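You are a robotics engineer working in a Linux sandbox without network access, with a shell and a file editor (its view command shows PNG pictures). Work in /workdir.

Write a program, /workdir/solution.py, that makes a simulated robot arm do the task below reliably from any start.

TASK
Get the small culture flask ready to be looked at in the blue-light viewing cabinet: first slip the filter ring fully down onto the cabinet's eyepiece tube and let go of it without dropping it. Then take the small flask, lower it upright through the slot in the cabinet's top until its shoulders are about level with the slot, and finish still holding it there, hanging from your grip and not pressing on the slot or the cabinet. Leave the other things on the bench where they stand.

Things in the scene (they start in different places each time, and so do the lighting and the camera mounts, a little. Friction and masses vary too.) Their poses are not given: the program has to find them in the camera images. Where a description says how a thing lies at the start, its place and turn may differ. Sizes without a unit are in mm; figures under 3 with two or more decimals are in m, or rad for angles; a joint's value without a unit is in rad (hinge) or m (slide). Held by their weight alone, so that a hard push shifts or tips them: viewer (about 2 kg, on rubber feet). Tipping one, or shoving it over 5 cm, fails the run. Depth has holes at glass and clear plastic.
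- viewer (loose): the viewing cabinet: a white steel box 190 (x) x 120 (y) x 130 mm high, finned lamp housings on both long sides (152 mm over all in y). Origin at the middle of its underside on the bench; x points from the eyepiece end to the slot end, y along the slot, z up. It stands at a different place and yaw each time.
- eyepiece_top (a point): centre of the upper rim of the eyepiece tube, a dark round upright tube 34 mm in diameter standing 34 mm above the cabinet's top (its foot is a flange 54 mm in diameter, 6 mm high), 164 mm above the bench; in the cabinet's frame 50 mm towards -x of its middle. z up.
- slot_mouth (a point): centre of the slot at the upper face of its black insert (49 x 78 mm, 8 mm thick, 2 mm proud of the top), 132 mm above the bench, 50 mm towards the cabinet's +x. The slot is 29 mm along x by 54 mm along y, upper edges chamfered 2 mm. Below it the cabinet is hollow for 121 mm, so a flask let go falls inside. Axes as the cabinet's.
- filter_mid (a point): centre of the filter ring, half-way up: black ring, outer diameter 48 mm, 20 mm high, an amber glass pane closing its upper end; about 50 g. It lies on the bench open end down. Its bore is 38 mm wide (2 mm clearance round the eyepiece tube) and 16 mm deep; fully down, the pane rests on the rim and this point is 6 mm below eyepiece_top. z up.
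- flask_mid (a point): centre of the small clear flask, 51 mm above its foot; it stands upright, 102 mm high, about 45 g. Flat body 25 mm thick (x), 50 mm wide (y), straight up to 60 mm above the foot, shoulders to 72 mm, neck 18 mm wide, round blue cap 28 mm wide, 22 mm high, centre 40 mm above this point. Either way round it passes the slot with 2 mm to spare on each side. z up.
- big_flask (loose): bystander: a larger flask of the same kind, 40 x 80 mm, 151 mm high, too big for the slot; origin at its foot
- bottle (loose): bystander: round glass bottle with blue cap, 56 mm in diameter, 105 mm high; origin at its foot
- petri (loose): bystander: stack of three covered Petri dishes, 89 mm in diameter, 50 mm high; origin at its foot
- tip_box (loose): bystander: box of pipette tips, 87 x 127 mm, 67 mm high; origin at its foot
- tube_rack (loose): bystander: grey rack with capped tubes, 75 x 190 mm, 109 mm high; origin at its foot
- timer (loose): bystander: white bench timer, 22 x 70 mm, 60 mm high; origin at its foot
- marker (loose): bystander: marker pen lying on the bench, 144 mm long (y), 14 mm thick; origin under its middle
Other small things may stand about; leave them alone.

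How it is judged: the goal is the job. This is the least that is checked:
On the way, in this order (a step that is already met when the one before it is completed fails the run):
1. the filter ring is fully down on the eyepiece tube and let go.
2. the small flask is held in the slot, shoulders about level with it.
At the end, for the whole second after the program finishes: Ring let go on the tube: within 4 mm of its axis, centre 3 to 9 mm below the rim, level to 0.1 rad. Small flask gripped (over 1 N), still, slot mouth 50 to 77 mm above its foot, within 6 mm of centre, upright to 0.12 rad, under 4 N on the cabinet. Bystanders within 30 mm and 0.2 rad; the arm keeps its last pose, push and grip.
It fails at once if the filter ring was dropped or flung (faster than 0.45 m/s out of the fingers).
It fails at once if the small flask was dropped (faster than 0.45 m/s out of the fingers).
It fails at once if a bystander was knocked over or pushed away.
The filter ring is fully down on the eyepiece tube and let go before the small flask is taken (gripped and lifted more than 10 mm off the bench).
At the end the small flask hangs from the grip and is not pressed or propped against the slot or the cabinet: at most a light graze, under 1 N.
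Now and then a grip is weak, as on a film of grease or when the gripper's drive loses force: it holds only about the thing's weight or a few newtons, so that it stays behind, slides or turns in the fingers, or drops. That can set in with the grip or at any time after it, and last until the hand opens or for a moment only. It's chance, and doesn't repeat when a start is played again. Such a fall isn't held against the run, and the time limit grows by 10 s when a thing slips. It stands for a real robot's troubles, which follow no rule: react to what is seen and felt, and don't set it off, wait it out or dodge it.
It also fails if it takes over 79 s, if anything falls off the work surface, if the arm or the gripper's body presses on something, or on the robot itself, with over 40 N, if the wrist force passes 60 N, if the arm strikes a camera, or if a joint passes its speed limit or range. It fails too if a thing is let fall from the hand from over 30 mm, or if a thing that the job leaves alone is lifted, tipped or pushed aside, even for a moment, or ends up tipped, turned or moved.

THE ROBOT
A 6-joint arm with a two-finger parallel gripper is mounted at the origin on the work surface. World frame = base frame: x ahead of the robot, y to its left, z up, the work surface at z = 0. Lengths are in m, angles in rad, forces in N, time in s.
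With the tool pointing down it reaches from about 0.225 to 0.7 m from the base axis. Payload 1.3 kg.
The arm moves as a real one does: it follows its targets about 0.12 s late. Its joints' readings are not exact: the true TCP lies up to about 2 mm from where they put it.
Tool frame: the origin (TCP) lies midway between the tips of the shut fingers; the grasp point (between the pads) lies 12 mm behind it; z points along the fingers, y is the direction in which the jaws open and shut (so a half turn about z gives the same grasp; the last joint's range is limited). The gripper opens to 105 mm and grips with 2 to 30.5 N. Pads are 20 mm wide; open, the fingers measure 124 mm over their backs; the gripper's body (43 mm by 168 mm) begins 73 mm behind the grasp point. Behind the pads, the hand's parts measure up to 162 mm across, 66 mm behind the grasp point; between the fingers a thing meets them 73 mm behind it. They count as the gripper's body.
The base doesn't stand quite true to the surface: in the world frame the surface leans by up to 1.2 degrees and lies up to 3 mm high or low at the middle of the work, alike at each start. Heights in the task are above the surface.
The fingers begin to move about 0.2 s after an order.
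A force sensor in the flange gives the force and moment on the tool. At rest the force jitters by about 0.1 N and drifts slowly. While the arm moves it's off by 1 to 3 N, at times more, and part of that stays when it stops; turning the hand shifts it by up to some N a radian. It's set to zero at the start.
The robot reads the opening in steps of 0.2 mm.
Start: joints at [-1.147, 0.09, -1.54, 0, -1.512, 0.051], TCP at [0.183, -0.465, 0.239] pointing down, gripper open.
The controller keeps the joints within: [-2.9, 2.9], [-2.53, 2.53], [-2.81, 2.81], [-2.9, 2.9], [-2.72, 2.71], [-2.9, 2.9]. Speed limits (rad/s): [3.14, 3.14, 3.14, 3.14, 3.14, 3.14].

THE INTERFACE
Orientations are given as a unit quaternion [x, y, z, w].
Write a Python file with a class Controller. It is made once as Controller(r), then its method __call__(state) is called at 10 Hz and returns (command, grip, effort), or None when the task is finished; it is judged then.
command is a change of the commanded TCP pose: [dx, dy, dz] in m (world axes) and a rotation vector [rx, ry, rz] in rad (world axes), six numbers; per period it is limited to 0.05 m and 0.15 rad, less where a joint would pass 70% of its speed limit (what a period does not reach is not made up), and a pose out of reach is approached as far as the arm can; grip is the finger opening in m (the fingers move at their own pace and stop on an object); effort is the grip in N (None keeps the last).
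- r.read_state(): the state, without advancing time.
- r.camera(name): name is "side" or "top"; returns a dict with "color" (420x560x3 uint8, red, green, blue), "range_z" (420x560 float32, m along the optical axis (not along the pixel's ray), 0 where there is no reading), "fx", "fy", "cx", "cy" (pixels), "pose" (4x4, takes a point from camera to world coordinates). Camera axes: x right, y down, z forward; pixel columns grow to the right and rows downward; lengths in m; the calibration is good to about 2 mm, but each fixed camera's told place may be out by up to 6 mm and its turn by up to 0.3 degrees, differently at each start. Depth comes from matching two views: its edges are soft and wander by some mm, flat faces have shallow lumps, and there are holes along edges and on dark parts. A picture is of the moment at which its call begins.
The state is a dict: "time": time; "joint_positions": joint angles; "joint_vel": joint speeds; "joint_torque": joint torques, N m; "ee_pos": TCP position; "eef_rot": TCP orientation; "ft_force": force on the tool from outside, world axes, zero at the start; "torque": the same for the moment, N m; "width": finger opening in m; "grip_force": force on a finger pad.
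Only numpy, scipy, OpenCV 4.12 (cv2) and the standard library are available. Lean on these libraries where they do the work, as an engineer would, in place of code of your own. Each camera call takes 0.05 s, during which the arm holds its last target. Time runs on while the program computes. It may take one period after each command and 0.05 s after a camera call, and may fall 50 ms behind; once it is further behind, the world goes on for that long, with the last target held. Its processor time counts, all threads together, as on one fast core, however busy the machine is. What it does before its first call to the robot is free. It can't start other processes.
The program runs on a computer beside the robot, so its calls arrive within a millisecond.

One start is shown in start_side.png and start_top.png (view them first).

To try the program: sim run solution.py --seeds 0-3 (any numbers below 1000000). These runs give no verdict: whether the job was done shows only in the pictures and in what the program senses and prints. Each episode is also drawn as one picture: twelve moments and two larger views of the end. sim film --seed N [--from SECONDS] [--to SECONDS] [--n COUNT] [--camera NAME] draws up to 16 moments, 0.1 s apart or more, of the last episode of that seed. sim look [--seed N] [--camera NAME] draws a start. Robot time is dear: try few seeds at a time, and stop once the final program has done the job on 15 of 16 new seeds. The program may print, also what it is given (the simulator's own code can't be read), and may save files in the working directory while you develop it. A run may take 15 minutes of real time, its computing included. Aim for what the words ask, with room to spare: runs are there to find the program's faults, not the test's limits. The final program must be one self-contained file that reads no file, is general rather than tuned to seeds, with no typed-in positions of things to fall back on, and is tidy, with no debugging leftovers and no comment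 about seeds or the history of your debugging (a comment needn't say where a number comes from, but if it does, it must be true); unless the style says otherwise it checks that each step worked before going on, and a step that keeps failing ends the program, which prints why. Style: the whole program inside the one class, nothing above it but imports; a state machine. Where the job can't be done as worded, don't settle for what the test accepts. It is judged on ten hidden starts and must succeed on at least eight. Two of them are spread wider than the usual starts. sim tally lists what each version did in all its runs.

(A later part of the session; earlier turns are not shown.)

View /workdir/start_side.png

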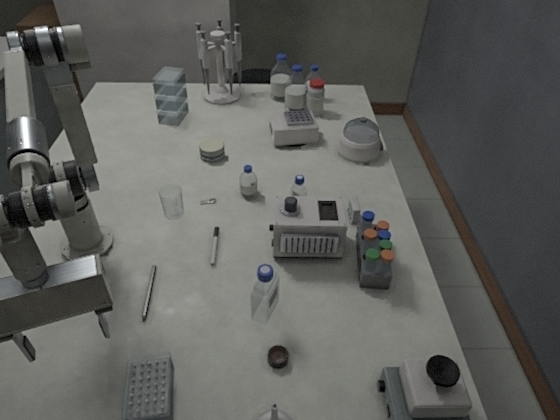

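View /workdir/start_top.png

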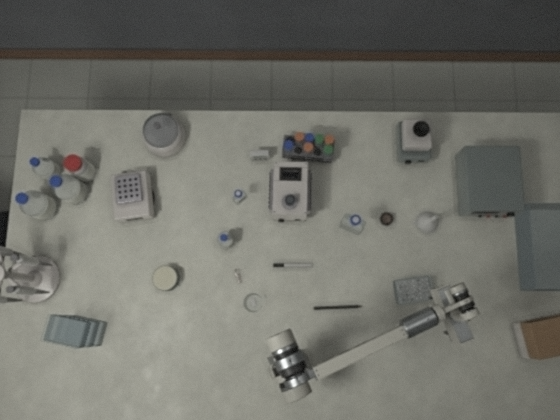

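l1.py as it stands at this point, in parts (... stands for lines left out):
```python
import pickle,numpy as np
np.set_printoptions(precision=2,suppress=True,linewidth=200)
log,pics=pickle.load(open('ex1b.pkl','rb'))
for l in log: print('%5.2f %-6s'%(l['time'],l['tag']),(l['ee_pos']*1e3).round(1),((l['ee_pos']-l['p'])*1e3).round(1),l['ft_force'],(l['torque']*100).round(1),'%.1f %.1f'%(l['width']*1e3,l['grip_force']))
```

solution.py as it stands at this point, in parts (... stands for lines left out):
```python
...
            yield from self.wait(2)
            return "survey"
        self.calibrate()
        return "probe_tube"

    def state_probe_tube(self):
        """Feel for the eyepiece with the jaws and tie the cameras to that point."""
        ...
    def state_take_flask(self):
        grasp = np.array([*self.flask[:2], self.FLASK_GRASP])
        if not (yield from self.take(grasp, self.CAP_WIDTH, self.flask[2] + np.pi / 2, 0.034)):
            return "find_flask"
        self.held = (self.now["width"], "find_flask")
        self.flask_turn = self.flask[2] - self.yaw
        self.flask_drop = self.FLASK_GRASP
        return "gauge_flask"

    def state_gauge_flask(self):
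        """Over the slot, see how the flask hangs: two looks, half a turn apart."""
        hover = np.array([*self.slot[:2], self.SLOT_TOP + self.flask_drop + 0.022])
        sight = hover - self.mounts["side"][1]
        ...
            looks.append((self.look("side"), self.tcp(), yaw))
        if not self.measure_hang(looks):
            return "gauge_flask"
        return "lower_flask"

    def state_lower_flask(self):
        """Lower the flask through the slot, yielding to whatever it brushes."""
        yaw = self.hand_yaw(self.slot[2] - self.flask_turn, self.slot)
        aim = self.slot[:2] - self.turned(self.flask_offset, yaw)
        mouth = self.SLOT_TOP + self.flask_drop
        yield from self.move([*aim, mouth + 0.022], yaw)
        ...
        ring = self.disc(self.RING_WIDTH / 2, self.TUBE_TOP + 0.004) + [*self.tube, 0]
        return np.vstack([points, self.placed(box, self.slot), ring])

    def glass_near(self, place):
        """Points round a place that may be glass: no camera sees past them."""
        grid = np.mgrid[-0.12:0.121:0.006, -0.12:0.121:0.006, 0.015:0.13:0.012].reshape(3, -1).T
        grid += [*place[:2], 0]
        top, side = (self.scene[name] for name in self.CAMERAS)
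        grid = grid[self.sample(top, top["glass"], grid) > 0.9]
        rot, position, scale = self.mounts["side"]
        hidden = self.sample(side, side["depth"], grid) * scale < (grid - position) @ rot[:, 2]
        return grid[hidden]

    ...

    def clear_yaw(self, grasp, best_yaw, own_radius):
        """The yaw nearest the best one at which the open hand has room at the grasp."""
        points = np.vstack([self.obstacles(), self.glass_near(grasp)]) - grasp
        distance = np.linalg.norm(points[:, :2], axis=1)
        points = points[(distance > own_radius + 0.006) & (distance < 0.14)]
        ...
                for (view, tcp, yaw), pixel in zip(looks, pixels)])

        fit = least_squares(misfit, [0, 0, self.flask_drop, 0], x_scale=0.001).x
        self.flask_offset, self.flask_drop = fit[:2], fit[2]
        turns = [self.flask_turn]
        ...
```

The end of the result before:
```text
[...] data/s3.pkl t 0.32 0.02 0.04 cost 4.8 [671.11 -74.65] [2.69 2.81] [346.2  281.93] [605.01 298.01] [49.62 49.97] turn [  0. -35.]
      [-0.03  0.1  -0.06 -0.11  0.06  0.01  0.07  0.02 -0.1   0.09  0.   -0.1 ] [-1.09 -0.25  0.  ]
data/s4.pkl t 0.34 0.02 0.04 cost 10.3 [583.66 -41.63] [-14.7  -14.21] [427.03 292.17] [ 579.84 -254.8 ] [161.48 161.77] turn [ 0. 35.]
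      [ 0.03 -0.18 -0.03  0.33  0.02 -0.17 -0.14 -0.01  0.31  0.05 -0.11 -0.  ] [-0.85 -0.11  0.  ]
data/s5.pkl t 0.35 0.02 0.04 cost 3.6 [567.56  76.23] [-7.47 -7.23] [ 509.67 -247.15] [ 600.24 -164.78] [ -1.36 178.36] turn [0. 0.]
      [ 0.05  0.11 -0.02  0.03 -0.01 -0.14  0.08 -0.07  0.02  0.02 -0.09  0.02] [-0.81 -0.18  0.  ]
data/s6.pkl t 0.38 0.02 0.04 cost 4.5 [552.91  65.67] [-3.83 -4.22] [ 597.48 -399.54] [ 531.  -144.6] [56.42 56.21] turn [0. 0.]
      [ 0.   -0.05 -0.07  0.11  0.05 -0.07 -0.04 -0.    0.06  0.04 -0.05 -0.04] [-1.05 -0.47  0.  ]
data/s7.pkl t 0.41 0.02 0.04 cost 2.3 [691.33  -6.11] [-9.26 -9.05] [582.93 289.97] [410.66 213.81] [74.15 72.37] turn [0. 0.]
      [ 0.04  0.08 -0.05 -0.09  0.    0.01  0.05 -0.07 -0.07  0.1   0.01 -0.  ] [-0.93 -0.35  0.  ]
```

```bash
cd /workdir; python3 - <<'E'
s=open('solution.py').read()
s=s.replace('''    def glass_near(self, place):
        """Points round a place that may be glass: no camera sees past them."""''','''    def glass_near(self, place, own_radius):
        """Points round a thing that may be other glass: no camera sees past them."""''')
s=s.replace('''        rot, position, scale = self.mounts["side"]
        hidden''','''        own = self.disc(own_radius, 0.0, place[2]) + [*place[:2], 0]
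        grid = grid[self.outside(top, own, self.project(top, grid)) > 0]
        rot, position, scale = self.mounts["side"]
        hidden''')
s=s.replace("self.glass_near(grasp)","self.glass_near(grasp, own_radius)")
open('solution.py','w').write(s)
E
cat > wrap.txt <<'E'


import pickle, time, os
_Base = Controller
class Controller(_Base):
    def __init__(s, r):
        s.log = []; s.views = []; s.id = '%d' % (time.time_ns() % 10**9); s.last = None
        np.set_printoptions(precision=2, suppress=True, linewidth=200)
        super().__init__(r)
    def enter(s, state):
        if s.now is not None:
            x = ''
            if state == 'probe_tube': s.t0 = s.to_world([*s.tube, .164]); x = 'slot %s ring %s flask %s yaws %s' % (s.slot*[1e3,1e3,57.3], s.ring*1e3, s.flask[:2]*1e3, np.degrees(s.flask_yaws))
            if state == 'take_ring': x = 'touch-seen %s bench %s %.1f' % ((s.tube_touch-s.t0)*1e3, np.degrees(s.bench.as_rotvec()), s.to_world([.5,0,0])[2]*1e3)
            if state in ('seat_ring', 'gauge_flask', 'find_ring', 'find_flask'): x = 'w %.1f f %.1f' % (s.now['width']*1e3, s.now['grip_force'])
            if state == 'lower_flask': x = 'hang %s %s' % s.hang_debug
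            print('%.1f %s %s' % (s.now['time'], state, x))
        super().enter(state)
    def look(s, name, frames=4):
        v = super().look(name, frames)
        if len(s.views) < 22: s.views.append((s.state, s.now, dict(v, color=v['color'].astype('f2'), grey=None, depth=v['depth'].astype('f2'), glass=v['glass'].astype(bool)), dict(s.mounts)))
        return v
    def contact_point(s, load, depth):
        c = super().contact_point(load, depth); print('  rim contact', c*1e3, load, s.tcp()*1e3); return c
    def __call__(s, st):
        try: out = super().__call__(st)
        except Exception:
            s.save(); raise
        s.log.append(dict(st, tag=s.state, tcp=s.tcp(), goal=s.goal(), yaw=s.yaw, grip=s.grip, held=bool(s.held)))
        if out is None or len(s.log) % 300 == 0 or 77.5 < st['time'] < 77.65: s.save()
        if out is None:
            h = [l for l in s.log if l['held']]
            L = [l['ft_force']-s.free[:3] for l in s.log if l['tag'] == 'lower_flask' and hasattr(s, 'free')][-32:]
            print('%.1f end id %s' % (st['time'], s.id), 'min grip %.1f' % min([l['grip_force'] for l in h] or [0]), 'max load', np.abs(L).max(0) if L else '', 'last', s.wrench()-getattr(s, 'free', 0))
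        return out
    def save(s):
        pickle.dump(s.log, open('/workdir/logs/%s.log' % s.id, 'wb'))
        pickle.dump((s.views, {k: getattr(s, k, None) for k in ('slot','tube','ring','flask','bench','bench_z','flask_turn','flask_drop','flask_offset')}), open('/workdir/logs/%s.pkl' % s.id, 'wb'))
E
mkdir -p logs; cat solution.py wrap.txt > dev.py; sim run dev.py --seeds 0-3
cat > sh.py <<'E'
import pickle,sys,numpy as np
np.set_printoptions(precision=2,suppress=True,linewidth=200)
for l in pickle.load(open('logs/%s.log'%sys.argv[1],'rb')):
  if float(sys.argv[2])<=l['time']<=float(sys.argv[3]): print('%5.2f %-6s'%(l['time'],l['tag'][:9]),(l['tcp']*1e3).round(1),((l['tcp']-l['goal'])*1e3).round(1),'%.1f'%np.degrees(l['yaw']),l['ft_force'].round(1),(l['torque']*100).round(0),'%.1f %.1f'%(l['width']*1e3,l['grip_force']))
E
```

```text
seed 0: ran (39.89 s, 0.19 s of it while the program computed)
  peaks (forces smoothed over 0.04 s; joint_speed as a share of its limit): {'wrist_N': 6.25, 'joint_speed': 0.44}
  printed:
    0.0 probe_tube slot [ 545.27 -128.74  -16.67] ring [ 560.65 -278.09    0.  ] flask [579.91 146.14] yaws [154.77 155.94]
    10.5 take_ring touch-seen [-0.21 -2.76  0.56] bench [-0.83 -0.17  0.  ] 0.2
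    14.0 seat_ring w 46.6 f 25.0
    21.2 check_ring 
    21.4 take_flask 
    24.9 gauge_flask w 27.5 f 25.0
    31.5 lower_flask hang [ 0.63  0.03 76.62  0.2 ] [ 0.   -0.83 -2.17]
    37.8 check_flask 
    Done: the ring is seated and the flask hangs in the slot.
    38.6 end id 470516675 min grip 25.0 max load [0.94 0.85 0.94] last [ 0.55 -0.26 -0.32 -0.   -0.01  0.  ]
seed 1: ran (46.98 s, 0.28 s of it while the program computed)
  peaks (forces smoothed over 0.04 s; joint_speed as a share of its limit): {'wrist_N': 7.88, 'joint_speed': 0.64}
  printed:
    0.0 probe_tube slot [555.01 -14.58  15.51] ring [616.13 230.94   0.  ] flask [473.78 292.79] yaws [118.82 118.8 ]
    10.7 take_ring touch-seen [ 1.72 -4.72  2.01] bench [-0.83 -0.26  0.  ] 0.2
    14.8 seat_ring w 46.9 f 25.0
    22.2 check_ring 
    22.4 take_flask 
    26.1 gauge_flask w 27.5 f 25.0
    32.9 gauge_flask w 27.5 f 25.0
    37.1 gauge_flask w 27.5 f 25.0
    41.3 gauge_flask w 27.5 f 25.0
    45.5 gauge_flask w 27.5 f 25.0
    Stopped in gauge_flask: the step keeps failing
    45.5 end id 277696458 min grip 10.5 max load  last [-3.8   8.82 -0.17  0.06  0.02  0.13]
seed 2: ran (44.17 s, 0.17 s of it while the program computed)
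  peaks (forces smoothed over 0.04 s; joint_speed as a share of its limit): {'wrist_N': 7.92, 'joint_speed': 0.57}
  printed:
    0.0 probe_tube slot [ 520.94 -101.22  -13.9 ] ring [606.39 392.06   0.  ] flask [ 510.3  -249.45] yaws [41.22 40.08]
    10.6 take_ring touch-seen [-6.86 -3.92  0.51] bench [-0.88 -0.38  0.  ] 0.4
    15.0 seat_ring w 46.9 f 25.0
    23.6 check_ring 
    23.8 take_flask 
    27.3 gauge_flask w 27.5 f 24.9
    33.4 lower_flask hang [ 1.99  0.48 78.43  0.45] [ 0.   -1.74  1.65]
    42.1 check_flask 
    Done: the ring is seated and the flask hangs in the slot.
    42.9 end id 311639804 min grip 24.8 max load [1.51 0.71 0.76] last [ 0.1  -0.08  0.32  0.   -0.01  0.  ]
seed 3: ran (43.63 s, 0.13 s of it while the program computed)
  peaks (forces smoothed over 0.04 s; joint_speed as a share of its limit): {'wrist_N': 5.39, 'joint_speed': 0.62}
  printed:
    0.0 probe_tube slot [671.06 -74.63   2.78] ring [346.14 281.91   0.  ] flask [604.91 298.  ] yaws [49.62 50.  ]
    10.7 take_ring touch-seen [-0.71  0.39  0.27] bench [-1.08 -0.25  0.  ] -0.0
    14.9 seat_ring w 47.7 f 25.0
    23.2 check_ring 
    23.4 take_flask 
    27.2 gauge_flask w 27.5 f 25.0
    34.3 lower_flask hang [-0.3  -0.02 76.41 -0.36] [0.   1.17 0.63]
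    40.6 check_flask 
    Done: the ring is seated and the flask hangs in the slot.
    42.3 end id 354630552 min grip 25.0 max load [1.19 0.79 0.62] last [-0.36  0.26 -0.16 -0.   -0.    0.01]
seed 0 drawn, picture: /workdir/pics/film_14_0.png
seed 1 drawn, picture: /workdir/pics/film_14_1.png
seed 2 drawn, picture: /workdir/pics/film_14_2.png
seed 3 drawn, picture: /workdir/pics/film_14_3.png
4 run
```

View /workdir/pics/film_14_0.png

```bash
cd /workdir; python3 sh.py 277696458 25.5 34; python3 sh.py 311639804 33.3 44
cat > gv.py <<'E'
import pickle,sys,numpy as np,cv2,solution
def ld(i):
    views,a=pickle.load(open('logs/%s.pkl'%i,'rb'));c=solution.Controller(None);c.__dict__.update(a)
    for s,st,v,m in views:
        v['color']=v['color'].astype('f4');v['grey']=v['color'].mean(2);v['glass']=v['glass'].astype('f4');v['depth']=v['depth'].astype('f4');v.pop('mount',None)
    return c,views
if __name__=='__main__':
  rows=[]
  for i in sys.argv[1:]:
    c,views=ld(i);r=[]
    for s,st,v,m in [x for x in views if x[0].startswith(('check','gauge'))][:3]:
        c.mounts=m;u,w=c.project(v,c.to_bench(st['ee_pos'])).astype(int)
        a=v['color'][w-25:w+45,u-22:u+22,::-1]*1.5;b=a.copy();b[...,2]+=100*v['glass'][w-25:w+45,u-22:u+22];r+=[a,b]
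    r+=[r[0]*0]*(6-len(r));rows.append(np.hstack(r))
  cv2.imwrite('o.png',cv2.resize(np.clip(np.vstack(rows),0,255).astype('u1'),None,fx=6,fy=6,interpolation=0))
E
python3 gv.py 470516675 277696458 311639804 354630552
```

View /workdir/o.png

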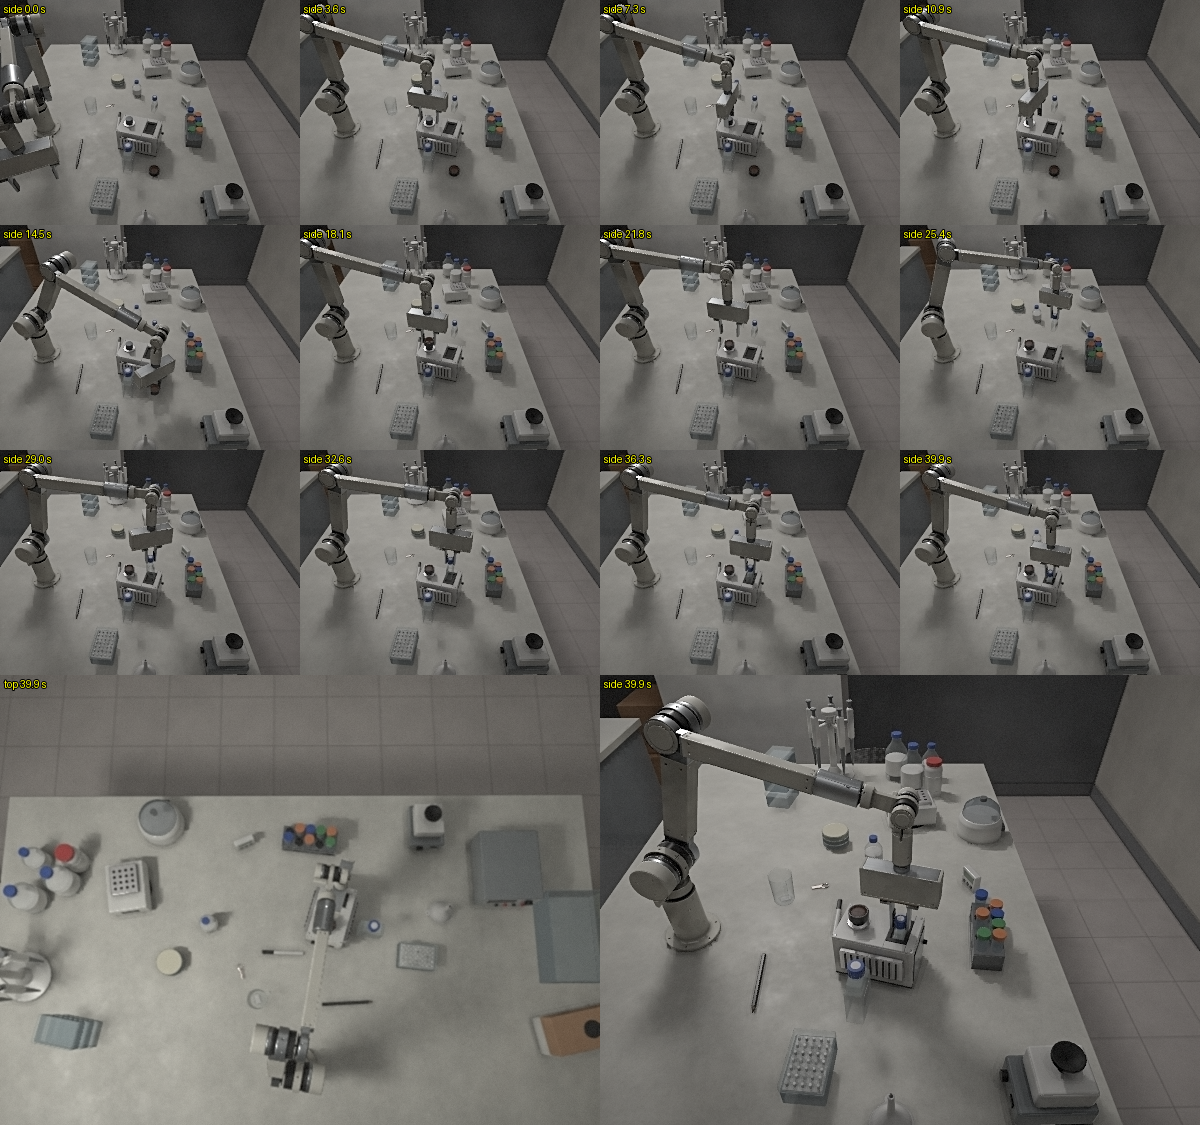

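```text
25.58 take_flas [476.1 288.5  76.9] [ 0.3  0.8 -0.1] 28.8 [0.7 7.7 0.2] [ 4.  0. 11.] 49.9 0.0
25.68 take_flas [476.1 288.5  76.9] [ 0.3  0.8 -0.1] 28.8 [0.7 7.5 0.2] [ 4. -0. 12.] 49.9 0.0
25.78 take_flas [476.1 288.5  76.9] [ 0.3  0.8 -0.1] 28.8 [0.8 7.7 0.4] [ 6. -0. 12.] 49.9 0.0
25.88 take_flas [476.1 288.5  76.9] [ 0.3  0.8 -0.1] 28.8 [0.8 7.6 0.1] [ 5.  1. 11.] 35.9 0.0
25.98 take_flas [476.1 288.5  76.9] [ 0.3  0.8 -0.1] 28.8 [ 0.8  7.7 -0.2] [ 4. -0. 14.] 27.5 25.0
26.08 gauge_fla [476.1 288.5  76.9] [ 0.3  0.8 -5. ] 28.8 [0.8 7.5 0.1] [ 4. -1. 12.] 27.5 25.0
26.18 gauge_fla [476.1 288.5  76.9] [  0.3   0.8 -14.9] 28.8 [ 1.3  7.8 -0.3] [ 8. -4. 11.] 27.5 25.0
26.28 gauge_fla [473.9 286.9  77.3] [ -1.9  -0.7 -29.4] 28.8 [ 1.   7.1 -1.5] [ 3.  2. 12.] 27.5 25.0
26.38 gauge_fla [473.  286.2  85.1] [ -2.7  -1.5 -41.3] 28.8 [-0.1  7.5 -1.9] [ 4.  1. 11.] 27.5 25.0
26.48 gauge_fla [474.6 286.9 102. ] [ -1.2  -0.8 -44.2] 28.8 [ 0.5  8.4 -2.1] [ 5. -1. 12.] 27.5 25.0
26.58 gauge_fla [475.6 287.2 122. ] [ -0.2  -0.5 -44. ] 28.8 [ 0.6  8.3 -1.8] [ 4.  0. 12.] 27.5 25.0
26.68 gauge_fla [476.  287.1 142. ] [  0.3  -0.6 -43.7] 28.8 [ 0.2  7.6 -0.4] [ 5.  0. 12.] 27.5 25.0
26.78 gauge_fla [476.3 286.9 161.8] [  0.5  -0.8 -43.7] 28.8 [ 0.3  7.6 -0.4] [ 3.  1. 11.] 27.5 25.0
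26.88 gauge_fla [476.5 286.6 181.6] [  0.7  -1.  -38.7] 28.8 [-0.   8.3 -0. ] [ 5.  0. 11.] 27.5 25.0
26.98 gauge_fla [476.9 286.6 200.9] [  1.2  -1.1 -29.3] 28.8 [0.7 8.4 0.4] [ 4. -1. 13.] 27.5 25.0
27.08 gauge_fla [477.3 286.5 216.5] [  1.5  -1.2 -18.6] 28.8 [ 0.4  7.4 -0.1] [ 5. -1. 11.] 27.5 25.0
27.18 gauge_fla [477.1 286.9 227.3] [ 0.1  4.  -7.8] 29.7 [ 0.1  7.5 -0.3] [ 4. -0. 13.] 27.5 25.0
27.28 gauge_fla [476.9 287.1 233.1] [-2.7 13.8 -2.1] 31.5 [ 0.3  7.5 -0.4] [ 5. -0. 11.] 27.5 25.0
27.38 gauge_fla [477.5 284.8 235.4] [-5.8 25.9  0.3] 34.3 [0.4 8.8 0.1] [10.  2. 13.] 27.5 25.0
27.48 gauge_fla [480.3 276.4 237.1] [-8.2 36.7  2. ] 37.9 [-0.1  8.4 -0.4] [ 9.  2. 13.] 27.5 25.0
27.58 gauge_fla [483.6 262.3 237.1] [-9.9 41.8  2. ] 41.6 [-0.2  9.3 -0.4] [ 8.  2. 13.] 27.5 25.0
27.68 gauge_fla [488.5 244.3 237. ] [-10.1  43.    1.9] 45.2 [0.4 7.6 1. ] [ 6. -1. 13.] 27.5 25.0
27.78 gauge_fla [493.6 225.  237.1] [-10.   42.9   2. ] 48.9 [-1.4  8.3 -0.1] [ 5.  1. 14.] 27.7 10.5
27.88 gauge_fla [498.8 205.8 237.2] [-9.9 42.9  2. ] 52.5 [-1.   7.8 -0.5] [ 6.  2. 15.] 27.5 25.0
27.98 gauge_fla [503.9 186.6 237.2] [-9.9 42.8  2. ] 56.2 [-0.3  8.1 -1.2] [ 5.  1. 13.] 27.5 25.0
28.08 gauge_fla [509.  167.4 237.2] [-9.8 42.8  2.1] 59.8 [-0.2  8.9 -0.1] [ 6. -0. 12.] 27.5 25.0
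28.18 gauge_fla [514.2 148.1 237.2] [-9.7 42.8  2.1] 63.5 [-2.6  9.5 -0. ] [ 5.  2. 14.] 27.5 25.0
28.28 gauge_fla [519.3 128.9 237.2] [-9.7 42.8  2.1] 67.1 [-1.3  7.4 -0. ] [ 6.  1. 13.] 27.5 25.0
28.38 gauge_fla [523.8 109.5 236.9] [-10.2  42.6   1.8] 70.8 [-2.   7.7 -0.6] [ 5.  1. 11.] 27.5 25.0
28.48 gauge_fla [527.9  90.1 236.9] [-11.2  42.4   1.8] 74.4 [-1.4  9.1 -0.4] [ 5.  2. 12.] 27.5 25.0
28.58 gauge_fla [533.1  70.9 238.3] [-11.1  42.4   3.1] 78.1 [-2.2  8.   0.4] [ 5.  2. 13.] 27.5 25.0
28.68 gauge_fla [538.3  51.8 238.6] [-10.9  42.4   3.5] 81.7 [-2.9  9.6 -0.6] [ 6.  3. 12.] 27.5 25.0
28.78 gauge_fla [543.4  32.6 238.6] [-9.6 37.7  3.5] 84.4 [-1.6 10.   1.3] [ 6.  2. 11.] 27.5 25.0
28.88 gauge_fla [548.3  14.  238.7] [-7.2 28.7  3.5] 86.3 [-2.5  7.6  1.6] [ 3.  2. 11.] 27.5 25.0
28.98 gauge_fla [552.2  -0.9 238.6] [-4.6 18.6  3.5] 87.2 [-4.   8.9 -0.2] [ 4.  1. 12.] 27.5 25.0
29.08 gauge_fla [554.8 -11.1 238.6] [-2.   8.4  7.6] 87.2 [-3.6  7.9 -0.8] [ 3.  3. 12.] 27.5 25.0
29.18 gauge_fla [556.1 -16.4 238. ] [-0.7  3.   7. ] 87.2 [-4.4  9.   0.3] [ 3.  0. 12.] 27.5 25.0
29.28 gauge_fla [557.4 -17.7 235.9] [0.6 1.7 4.9] 87.2 [-4.2  8.8 -0.7] [ 4.  2. 11.] 27.5 25.0
29.38 gauge_fla [558.  -17.9 234.6] [1.2 1.6 3.6] 87.2 [-4.2  9.1 -0.1] [ 5.  2. 12.] 27.5 25.0
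29.48 gauge_fla [557.8 -18.1 233.3] [1.  1.4 2.3] 87.2 [-4.2  9.  -0.2] [ 5.  2. 12.] 27.5 25.0
29.58 gauge_fla [557.5 -18.3 232.2] [0.7 1.2 1.2] 87.2 [-3.6  8.7 -0.3] [ 6.  3. 12.] 27.5 25.0
29.68 gauge_fla [557.3 -18.5 231.6] [0.5 1.  0.6] 85.2 [-3.5  9.  -0.5] [ 5.  3. 11.] 27.5 25.0
29.98 gauge_fla [557.1 -18.6 231. ] [0.3 0.8 0. ] 81.3 [-3.6  8.9 -0.6] [ 5.  2. 11.] 27.5 25.0
30.08 gauge_fla [557.1 -18.7 231. ] [ 0.3  0.8 -0. ] 75.4 [-3.6  8.9 -0.2] [ 6.  1. 12.] 27.5 25.0
30.18 gauge_fla [557.1 -18.7 230.9] [ 0.3  0.8 -0.1] 67.6 [-4.1  9.7 -0.7] [ 6.  1. 11.] 27.5 25.0
30.28 gauge_fla [557.1 -18.7 230.9] [ 0.3  0.8 -0.1] 59.8 [-2.9  8.9  0. ] [ 5.  2. 12.] 27.5 25.0
30.38 gauge_fla [557.1 -18.7 230.9] [ 0.3  0.8 -0.1] 52.0 [-2.   9.8  0.1] [ 5.  1. 13.] 27.5 25.0
30.48 gauge_fla [557.1 -18.7 230.8] [ 0.3  0.8 -0.2] 44.1 [-0.9  9.  -0. ] [ 6.  1. 13.] 27.5 25.0
30.58 gauge_fla [557.1 -18.7 230.8] [ 0.3  0.8 -0.2] 36.3 [-0.1  8.4  0.5] [ 5.  0. 12.] 27.5 25.0
30.68 gauge_fla [557.1 -18.7 230.7] [ 0.3  0.8 -0.3] 28.5 [-0.2  8.9  0.2] [ 6. -1. 12.] 27.5 25.0
30.78 gauge_fla [557.1 -18.7 230.7] [ 0.3  0.8 -0.3] 20.6 [-1.6  7.2  0.8] [ 5. -1. 13.] 27.5 25.0
30.88 gauge_fla [557.1 -18.7 230.7] [ 0.3  0.8 -0.3] 12.8 [0.1 7.7 0.4] [ 4.  0. 12.] 27.5 25.0
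30.98 gauge_fla [557.1 -18.7 230.6] [ 0.3  0.8 -0.4] 5.0 [ 1.6  5.9 -0.7] [ 4. -1. 13.] 27.5 25.0
31.08 gauge_fla [557.1 -18.7 230.6] [ 0.3  0.8 -0.4] -2.8 [ 2.5  6.5 -0.7] [ 4. -1. 11.] 27.5 25.0
31.18 gauge_fla [557.1 -18.7 230.6] [ 0.3  0.8 -0.4] -10.7 [ 2.   6.6 -0.2] [ 4. -2. 10.] 27.5 25.0
31.28 gauge_fla [557.1 -18.7 230.5] [ 0.3  0.8 -0.5] -18.5 [2.5 5.5 0.3] [ 3. -2.  9.] 27.5 25.0
31.38 gauge_fla [557.1 -18.7 230.5] [ 0.3  0.8 -0.5] -26.3 [1.3 4.7 0.9] [ 3. -1.  9.] 27.5 25.0
31.48 gauge_fla [557.1 -18.7 230.5] [ 0.3  0.8 -0.5] -34.1 [2.  4.9 0. ] [ 2. -1.  8.] 27.5 25.0
31.58 gauge_fla [557.1 -18.7 230.5] [ 0.3  0.8 -0.5] -42.0 [ 2.4  3.3 -1.1] [ 2. -2.  6.] 27.5 25.0
31.68 gauge_fla [557.1 -18.7 230.5] [ 0.3  0.8 -0.5] -49.8 [ 1.7  2.  -1.1] [ 1. -2.  5.] 27.5 25.0
31.78 gauge_fla [557.1 -18.7 230.5] [ 0.3  0.8 -0.5] -57.6 [1.9 1.6 0.4] [ 1. -1.  5.] 27.5 25.0
31.88 gauge_fla [557.1 -18.7 230.5] [ 0.3  0.8 -0.5] -65.4 [ 1.5  1.  -0. ] [ 2. -1.  3.] 27.5 25.0
31.98 gauge_fla [557.1 -18.7 230.5] [ 0.3  0.8 -0.5] -73.3 [ 0.5  1.1 -0.8] [-0. -2.  2.] 27.5 25.0
32.08 gauge_fla [557.1 -18.7 230.5] [ 0.3  0.8 -0.5] -81.1 [ 0.1  0.4 -1.8] [0. 1. 1.] 27.5 25.0
32.18 gauge_fla [557.1 -18.7 230.5] [ 0.3  0.8 -0.5] -87.0 [-0.6  0.1 -0.4] [ 0.  1. -0.] 27.5 25.0
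32.28 gauge_fla [557.1 -18.7 230.5] [ 0.3  0.8 -0.5] -90.9 [-0.9 -0.5 -0.1] [ 1.  0. -0.] 27.5 25.0
32.38 gauge_fla [557.1 -18.7 230.5] [ 0.3  0.8 -0.5] -92.8 [-0.9  0.  -0.7] [-1.  1. -2.] 27.5 25.0
32.48 gauge_fla [557.1 -18.7 230.5] [ 0.3  0.8 -0.5] -92.8 [-2.2 -0.4 -0.5] [-1.  1. -3.] 27.5 25.0
32.58 gauge_fla [557.1 -18.7 230.5] [ 0.3  0.8 -0.5] -92.8 [-1.8 -0.7 -0.3] [-0.  1. -3.] 27.5 25.0
32.68 gauge_fla [557.1 -18.7 230.5] [ 0.3  0.8 -0.5] -92.8 [-1.9 -0.8 -0.1] [-1.  2. -2.] 27.5 25.0
32.78 gauge_fla [557.1 -18.7 230.5] [ 0.3  0.8 -0.5] -92.8 [-2.1 -0.7  0.1] [-0.  2. -3.] 27.5 25.0
32.88 gauge_fla [557.1 -18.8 230.5] [ 0.3  0.7 -4.6] -92.8 [-1.9 -0.7  0.2] [-0.  2. -3.] 27.5 25.0
33.18 gauge_fla [557.  -18.9 230.5] [ 0.2  0.5 -4.6] -92.8 [-1.5 -0.9  0.4] [-0. -0. -2.] 27.5 25.0
33.28 gauge_fla [555.8 -19.  231.2] [-1.   0.5  0.2] -92.8 [-1.3 -1.   0. ] [ 1.  1. -2.] 27.5 25.0
33.38 gauge_fla [556.1 -19.  232.1] [-0.7  0.5  1.1] -92.8 [-2.  -0.9 -0.2] [ 1.  0. -3.] 27.5 25.0
33.48 gauge_fla [557.2 -19.  232.1] [0.4 0.4 1.1] -92.8 [-2.1 -0.8 -0.5] [-0.  1. -3.] 27.5 25.0
33.58 gauge_fla [557.7 -19.  232.1] [0.9 0.5 1.1] -92.8 [-2.3 -0.5 -0.1] [ 1.  1. -3.] 27.5 25.0
33.68 gauge_fla [557.8 -19.  231.9] [1.  0.5 0.9] -92.8 [-1.9 -0.6 -0. ] [ 0.  1. -4.] 27.5 25.0
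33.78 gauge_fla [557.5 -19.  231.4] [0.7 0.5 0.4] -92.8 [-1.7 -0.7 -0.4] [ 1.  1. -2.] 27.5 25.0
33.88 gauge_fla [557.3 -19.  231.1] [0.5 0.5 0.1] -90.9 [-2.3 -0.9 -0.4] [ 0.  1. -2.] 27.5 25.0
33.37 lower_fla [ 513.5 -103.6  231.7] [-0.4  2.   0.3] 86.4 [-2.9  1.9 -0.6] [-1. -2.  2.] 27.5 24.9
33.67 lower_fla [ 514.  -104.2  231.9] [ 0.2  2.5 -0.2] 79.6 [-3.2  2.2 -0.3] [-1. -2.  2.] 27.5 24.9
33.77 lower_fla [ 514.  -104.8  232.1] [ 0.2  2.5 -0.3] 76.2 [-3.3  1.8 -0.4] [-1. -1.  2.] 27.5 24.9
33.87 lower_fla [ 514.1 -105.7  232.7] [0.2 1.6 1. ] 76.2 [-3.7  2.1 -0.8] [-2. -3.  1.] 27.5 24.9
33.97 lower_fla [ 514.1 -106.2  233.1] [0.3 1.  2.7] 76.2 [-1.9  1.3 -1. ] [-2. -1.  1.] 27.5 24.9
34.07 lower_fla [ 514.1 -106.4  232.9] [0.2 0.8 4.7] 76.2 [-2.1  2.5 -0.1] [-2. -0.  3.] 27.5 24.9
34.17 lower_fla [ 514.8 -106.5  232.7] [0.9 0.7 7.3] 76.2 [-2.6  2.2 -0.4] [-2. -2.  3.] 27.5 24.9
34.27 lower_fla [ 515.5 -106.6  231.5] [1.6 0.6 8.9] 76.2 [-1.5  2.1 -0.5] [-1. -2.  3.] 27.5 24.9
34.37 lower_fla [ 515.1 -106.6  228. ] [1.2 0.6 7.5] 76.2 [-3.1  2.8  0.2] [-2. -2.  3.] 27.5 24.9
34.47 lower_fla [ 514.6 -106.5  224.5] [0.7 0.7 5.3] 76.2 [-2.2  2.2 -0.8] [-1. -1.  2.] 27.5 24.9
34.57 lower_fla [ 514.3 -106.5  221.9] [0.5 0.7 3.5] 76.2 [-2.7  2.9 -0.6] [-1. -1.  2.] 27.5 24.9
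34.67 lower_fla [ 514.2 -106.5  220.3] [0.4 0.7 1.9] 76.2 [-2.5  2.5 -0.7] [-2. -1.  2.] 27.5 24.9
34.77 lower_fla [ 514.2 -106.5  219.5] [0.3 0.7 1.1] 76.2 [-2.5  2.4 -0.7] [-2. -1.  2.] 27.5 24.9
34.87 lower_fla [ 514.2 -106.5  219.3] [0.3 0.7 0.9] 76.2 [-2.6  2.2 -0.4] [-2. -3.  2.] 27.5 24.9
34.97 lower_fla [ 514.2 -106.5  219.3] [0.4 0.7 0.9] 76.2 [-2.7  2.2 -0.5] [-2. -2.  2.] 27.5 24.9
35.07 lower_fla [ 514.2 -106.5  219.3] [0.3 0.7 0.9] 76.2 [-2.7  2.2 -0.6] [-1. -2.  2.] 27.5 24.9
35.17 lower_fla [ 514.2 -106.5  219.3] [0.3 0.7 0.8] 76.2 [-2.7  2.3 -0.6] [-2. -2.  2.] 27.5 24.9
35.27 lower_fla [ 514.2 -106.5  219.2] [0.3 0.7 1.8] 76.2 [-2.7  2.2 -0.5] [-2. -2.  2.] 27.5 24.9
35.37 lower_fla [ 514.2 -106.5  219.2] [0.4 0.7 2.7] 76.2 [-2.8  2.2 -0.5] [-1. -1.  1.] 27.5 24.9
35.47 lower_fla [ 514.2 -106.5  218.5] [0.3 0.8 3. ] 76.2 [-2.9  2.3 -0.7] [-2. -2.  2.] 27.5 24.9
35.57 lower_fla [ 514.2 -106.5  217.4] [0.3 0.8 3. ] 76.2 [-2.9  2.3 -0.9] [-3. -2.  2.] 27.5 24.9
35.67 lower_fla [ 514.1 -106.4  216.2] [0.3 0.8 2.8] 76.2 [-2.2  2.2 -0.5] [-2. -1.  2.] 27.5 24.9
35.77 lower_fla [ 514.2 -106.4  215.2] [0.3 0.8 2.8] 76.2 [-2.1  2.4 -0.7] [ 0. -1.  3.] 27.5 24.9
35.87 lower_fla [ 514.2 -106.4  214.3] [0.3 0.8 2.8] 76.2 [-1.9  2.6 -0.4] [-2. -1.  3.] 27.5 24.9
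35.97 lower_fla [ 514.2 -106.4  213.3] [0.3 0.8 2.8] 76.2 [-2.3  2.3 -0.5] [-1. -2.  2.] 27.5 24.9
36.07 lower_fla [ 514.2 -106.5  212.3] [0.3 0.7 2.9] 76.2 [-3.1  2.4 -0.3] [-2. -1.  2.] 27.5 24.9
36.17 lower_fla [ 514.2 -106.5  211.3] [0.3 0.7 2.9] 76.2 [-2.6  2.7 -0.5] [-2. -3.  2.] 27.5 24.9
36.27 lower_fla [ 514.2 -106.5  210.3] [0.3 0.7 2.9] 76.2 [-3.   2.4 -0.4] [-2. -1.  2.] 27.5 24.9
36.37 lower_fla [ 514.2 -106.5  209.3] [0.3 0.7 2.9] 76.2 [-2.7  3.   0.7] [ 2. -1.  2.] 27.5 24.9
36.47 lower_fla [ 514.6 -106.5  209.2] [0.8 0.6 2.4] 76.2 [-3.8  2.7  3.2] [ 7. 18.  2.] 27.5 24.8
36.57 lower_fla [ 514.8 -106.6  209.2] [1.3 0.5 1.3] 76.2 [-4.5  2.7  5.9] [10. 36.  2.] 27.5 24.8
36.67 lower_fla [ 514.8 -106.6  209.2] [1.7 0.4 0.3] 76.2 [-4.5  2.6  6. ] [11. 38.  2.] 27.5 24.8
36.77 lower_fla [ 514.8 -106.6  209.2] [ 2.1  0.3 -0.7] 76.2 [-4.7  2.8  6. ] [11. 39.  0.] 27.5 24.8
36.87 lower_fla [ 514.6 -106.6  209.2] [ 1.9  0.3 -1.5] 76.2 [-3.1  2.6  4.8] [3. 7. 2.] 27.5 24.8
36.97 lower_fla [ 514.4 -106.5  209.2] [ 1.6  0.3 -2.1] 76.2 [-1.7  2.5  4. ] [ -6. -35.   3.] 27.7 24.9
37.07 lower_fla [ 513.6 -106.4  209.2] [ 0.6  0.3 -2.7] 76.2 [-1.2  2.6  3.7] [ -7. -34.   3.] 27.7 24.9
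37.17 lower_fla [ 512.4 -106.2  208.9] [-0.6  0.5 -2. ] 76.2 [-2.5  2.5 -1.3] [-1.  1.  3.] 27.5 24.9
37.27 lower_fla [ 512.3 -106.2  209. ] [-0.8  0.5 -0.8] 76.2 [-1.8  2.3 -0.4] [-3. -5.  2.] 27.5 24.9
37.37 lower_fla [ 512.2 -106.2  209.4] [-0.9  0.6  0.6] 76.2 [-2.4  2.7 -0.4] [-1. -1.  2.] 27.5 24.9
37.47 lower_fla [ 512.8 -106.3  209.8] [-0.4  0.5  1.9] 76.2 [-2.3  2.4 -0.9] [-1. -2.  2.] 27.5 24.9
37.57 lower_fla [ 513.4 -106.4  209.7] [0.2 0.4 2.9] 76.2 [-2.5  2.  -0.3] [-2. -2.  3.] 27.5 24.9
37.67 lower_fla [ 513.5 -106.4  209.2] [0.4 0.4 2.2] 76.2 [-3.   2.7  2.1] [5. 8. 2.] 27.5 24.9
37.77 lower_fla [ 513.7 -106.4  209.2] [0.6 0.4 1.8] 76.2 [-3.2  2.7  2.7] [ 5. 18.  1.] 27.5 24.8
37.87 lower_fla [ 513.7 -106.4  209.2] [0.6 0.3 1.4] 76.2 [-3.1  2.6  2.9] [ 6. 16.  2.] 27.5 24.8
37.97 lower_fla [ 513.7 -106.4  209.2] [0.6 0.3 1. ] 76.2 [-3.1  2.9  3. ] [ 4. 17.  3.] 27.5 24.8
38.07 lower_fla [ 513.7 -106.4  209.2] [0.6 0.3 0.5] 76.2 [-3.1  2.3  3.1] [ 5. 18.  3.] 27.5 24.8
38.17 lower_fla [ 513.7 -106.4  209.2] [0.6 0.3 0.2] 76.2 [-3.2  2.6  2.8] [ 4. 12.  2.] 27.5 24.8
38.27 lower_fla [ 513.6 -106.4  209.2] [ 0.5  0.4 -0.1] 76.2 [-2.2  2.1  2.2] [ -2. -13.   2.] 27.5 24.9
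38.37 lower_fla [ 513.3 -106.3  209.2] [ 0.1  0.5 -0.3] 76.2 [-1.7  2.3  1.9] [ -6. -18.   2.] 27.5 24.9
38.47 lower_fla [ 512.7 -106.   208.9] [-0.5  0.7  0.4] 76.2 [-2.3  2.2 -1.3] [0. 0. 2.] 27.5 24.9
38.57 lower_fla [ 512.6 -106.   209. ] [-0.6  0.8  1.5] 76.2 [-2.3  2.2 -0.7] [-2. -1.  2.] 27.5 24.9
38.67 lower_fla [ 512.7 -105.9  209. ] [-0.5  0.8  2.5] 76.2 [-2.2  2.4 -0.3] [-2. -2.  1.] 27.5 24.9
38.77 lower_fla [ 513.1 -106.   209. ] [-0.1  0.8  3.4] 76.2 [-3.1  2.8 -0.5] [ 2. 14. -1.] 27.5 24.9
38.87 lower_fla [ 513.2 -106.   208.4] [0.3 0.7 3.9] 76.2 [-4.2  2.6 -0.1] [ 7. 36. -1.] 27.5 24.8
38.97 lower_fla [ 513.2 -106.   207.3] [0.5 0.7 3.8] 76.0 [-4.1  2.7 -0.1] [ 8. 40. -2.] 27.5 24.8
39.07 lower_fla [ 513.1 -105.9  206.2] [0.6 0.7 3.7] 76.0 [-3.8  2.7 -0.2] [ 6. 34. -1.] 27.5 24.8
39.17 lower_fla [ 513.1 -105.9  205. ] [0.6 0.6 3.5] 76.0 [-3.7  2.7 -0.6] [ 6. 26. -1.] 27.5 24.8
39.27 lower_fla [ 513.  -105.9  204. ] [0.6 0.6 4.5] 76.0 [-3.6  2.6 -0.7] [ 5. 21. -1.] 27.5 24.8
39.37 lower_fla [ 513.  -105.9  202.9] [0.6 0.6 5.4] 76.0 [-3.1  2.  -0. ] [ 3. 19.  1.] 27.5 24.8
39.47 lower_fla [ 512.9 -105.8  201.4] [0.5 0.7 5.9] 76.0 [-3.1  2.3 -0.5] [ 4. 16.  1.] 27.5 24.9
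39.57 lower_fla [ 512.9 -105.8  199.5] [0.5 0.7 6. ] 76.0 [-3.2  2.2 -0.8] [ 2. 11. -1.] 27.5 24.9
39.67 lower_fla [ 512.9 -105.8  197.2] [0.6 0.7 5.7] 76.0 [-2.5  1.6 -0.8] [-1.  2.  3.] 27.5 24.9
39.77 lower_fla [ 513.  -105.7  194.9] [0.6 0.8 5.4] 76.0 [-2.4  2.3 -0.7] [-2. -1.  2.] 27.5 24.9
39.87 lower_fla [ 512.9 -105.7  192.7] [0.5 0.8 5.2] 76.0 [-2.4  2.4 -0.9] [-2. -1.  3.] 27.5 24.9
39.97 lower_fla [ 512.8 -105.7  190.6] [0.4 0.9 5.1] 76.0 [-2.9  2.4 -0.4] [-0. -2.  2.] 27.5 24.9
40.07 lower_fla [ 512.8 -105.6  188.5] [0.4 0.9 5. ] 76.0 [-2.9  2.  -0.1] [-2. -1.  2.] 27.5 24.9
40.17 lower_fla [ 512.8 -105.6  186.5] [0.4 0.9 5. ] 76.0 [-2.6  1.9 -0.7] [-1. -1.  2.] 27.5 24.9
40.27 lower_fla [ 512.8 -105.5  184.5] [0.4 1.  5. ] 76.0 [-2.4  2.1 -0.4] [-1. -2.  2.] 27.5 24.9
40.37 lower_fla [ 512.8 -105.5  182.4] [0.4 1.  4.9] 76.0 [-2.1  2.2 -0.8] [-1. -1.  2.] 27.5 24.9
40.47 lower_fla [ 512.8 -105.5  180.4] [0.4 1.  4.9] 76.0 [-3.   2.4 -0.7] [-2. -1.  2.] 27.5 24.9
40.57 lower_fla [ 512.8 -105.5  178.4] [0.4 1.1 4.9] 76.0 [-2.8  2.2 -0.5] [-0. -2.  1.] 27.5 24.9
40.67 lower_fla [ 512.8 -105.4  176.4] [0.4 1.1 4.9] 76.0 [-2.4  2.5 -0.1] [-1. -1.  2.] 27.5 24.9
40.77 lower_fla [ 512.8 -105.4  174.4] [0.4 1.1 4.9] 76.0 [-2.6  2.6 -0.3] [-2. -2.  2.] 27.5 24.9
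40.87 lower_fla [ 512.8 -105.4  172.4] [0.4 1.1 4.9] 76.0 [-2.1  2.3 -0.4] [-2. -1.  3.] 27.5 24.9
40.97 lower_fla [ 512.8 -105.3  170.4] [0.4 1.2 4.9] 76.0 [-2.1  2.4 -0.9] [-2. -1.  2.] 27.5 24.9
41.07 lower_fla [ 512.8 -105.3  168.4] [0.4 1.2 4.9] 76.0 [-2.4  1.7 -0.8] [-4. -1.  2.] 27.5 24.9
41.17 lower_fla [ 512.8 -105.3  166.4] [0.4 1.2 4.9] 76.0 [-2.8  1.9 -0.6] [-5. -0.  0.] 27.5 24.9
41.27 lower_fla [ 512.8 -105.3  164.5] [0.4 1.3 5. ] 76.0 [-2.3  1.7  0.2] [-6. -0.  3.] 27.5 24.9
41.37 lower_fla [ 512.8 -105.2  162.5] [0.4 1.3 5. ] 76.0 [-2.7  2.  -0.4] [-5. -1.  2.] 27.5 24.9
41.47 lower_fla [ 512.8 -105.4  160.4] [0.4 1.2 4.9] 76.0 [-2.5  2.4 -1.1] [-1. -2.  2.] 27.5 24.9
41.57 lower_fla [ 512.7 -105.5  158.4] [0.3 1.1 4.9] 76.0 [-2.3  1.5 -0.5] [-2. -1.  2.] 27.5 24.9
41.67 lower_fla [ 512.7 -105.6  156.4] [0.3 0.9 4.9] 76.0 [-2.6  2.1 -0.4] [-2. -1.  2.] 27.5 24.9
41.77 lower_fla [ 512.7 -105.7  154.4] [0.3 0.8 4.9] 76.0 [-3.2  2.4 -0.7] [-1. -3.  2.] 27.5 24.9
41.87 lower_fla [ 512.7 -105.8  152.4] [0.3 0.8 4.9] 76.0 [-3.1  2.1 -1. ] [-2. -1.  2.] 27.5 24.9
41.97 lower_fla [ 512.7 -105.8  150.4] [0.3 0.7 4.9] 76.0 [-2.3  2.8 -0.5] [-0. -1.  2.] 27.5 24.9
42.07 check_fla [ 512.7 -105.8  148.4] [0.3 0.7 2.9] 76.0 [-3.   2.9 -0.2] [-2. -2.  2.] 27.5 24.9
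42.17 check_fla [ 512.6 -105.8  146.6] [0.2 0.8 1.1] 76.0 [-2.2  2.5 -0.5] [-2. -3.  2.] 27.5 24.9
42.27 check_fla [ 512.6 -105.8  146.2] [0.2 0.8 0.7] 76.0 [-2.4  2.  -0.2] [-2. -1.  3.] 27.5 24.9
42.37 check_fla [ 512.7 -105.8  146.2] [0.3 0.7 0.7] 76.0 [-2.4  2.2 -0.2] [-2. -2.  2.] 27.5 24.9
42.47 check_fla [ 512.7 -105.8  146.2] [0.3 0.8 0.7] 76.0 [-2.6  2.3 -0.1] [-3. -3.  2.] 27.5 24.9
42.57 check_fla [ 512.7 -105.8  146.2] [0.3 0.7 0.7] 76.0 [-2.7  2.1 -0.1] [-1. -2.  2.] 27.5 24.9
42.67 check_fla [ 512.7 -105.8  146.2] [0.3 0.7 0.7] 76.0 [-2.6  2.1  0. ] [-1. -3.  2.] 27.5 24.9
42.77 check_fla [ 512.7 -105.8  146.2] [0.3 0.7 0.7] 76.0 [-2.3  2.2 -0.2] [-3. -3.  2.] 27.5 24.9
42.87 check_fla [ 512.7 -105.8  146.2] [0.3 0.7 0.7] 76.0 [-2.6  2.2 -0.2] [-2. -3.  2.] 27.5 24.9
```

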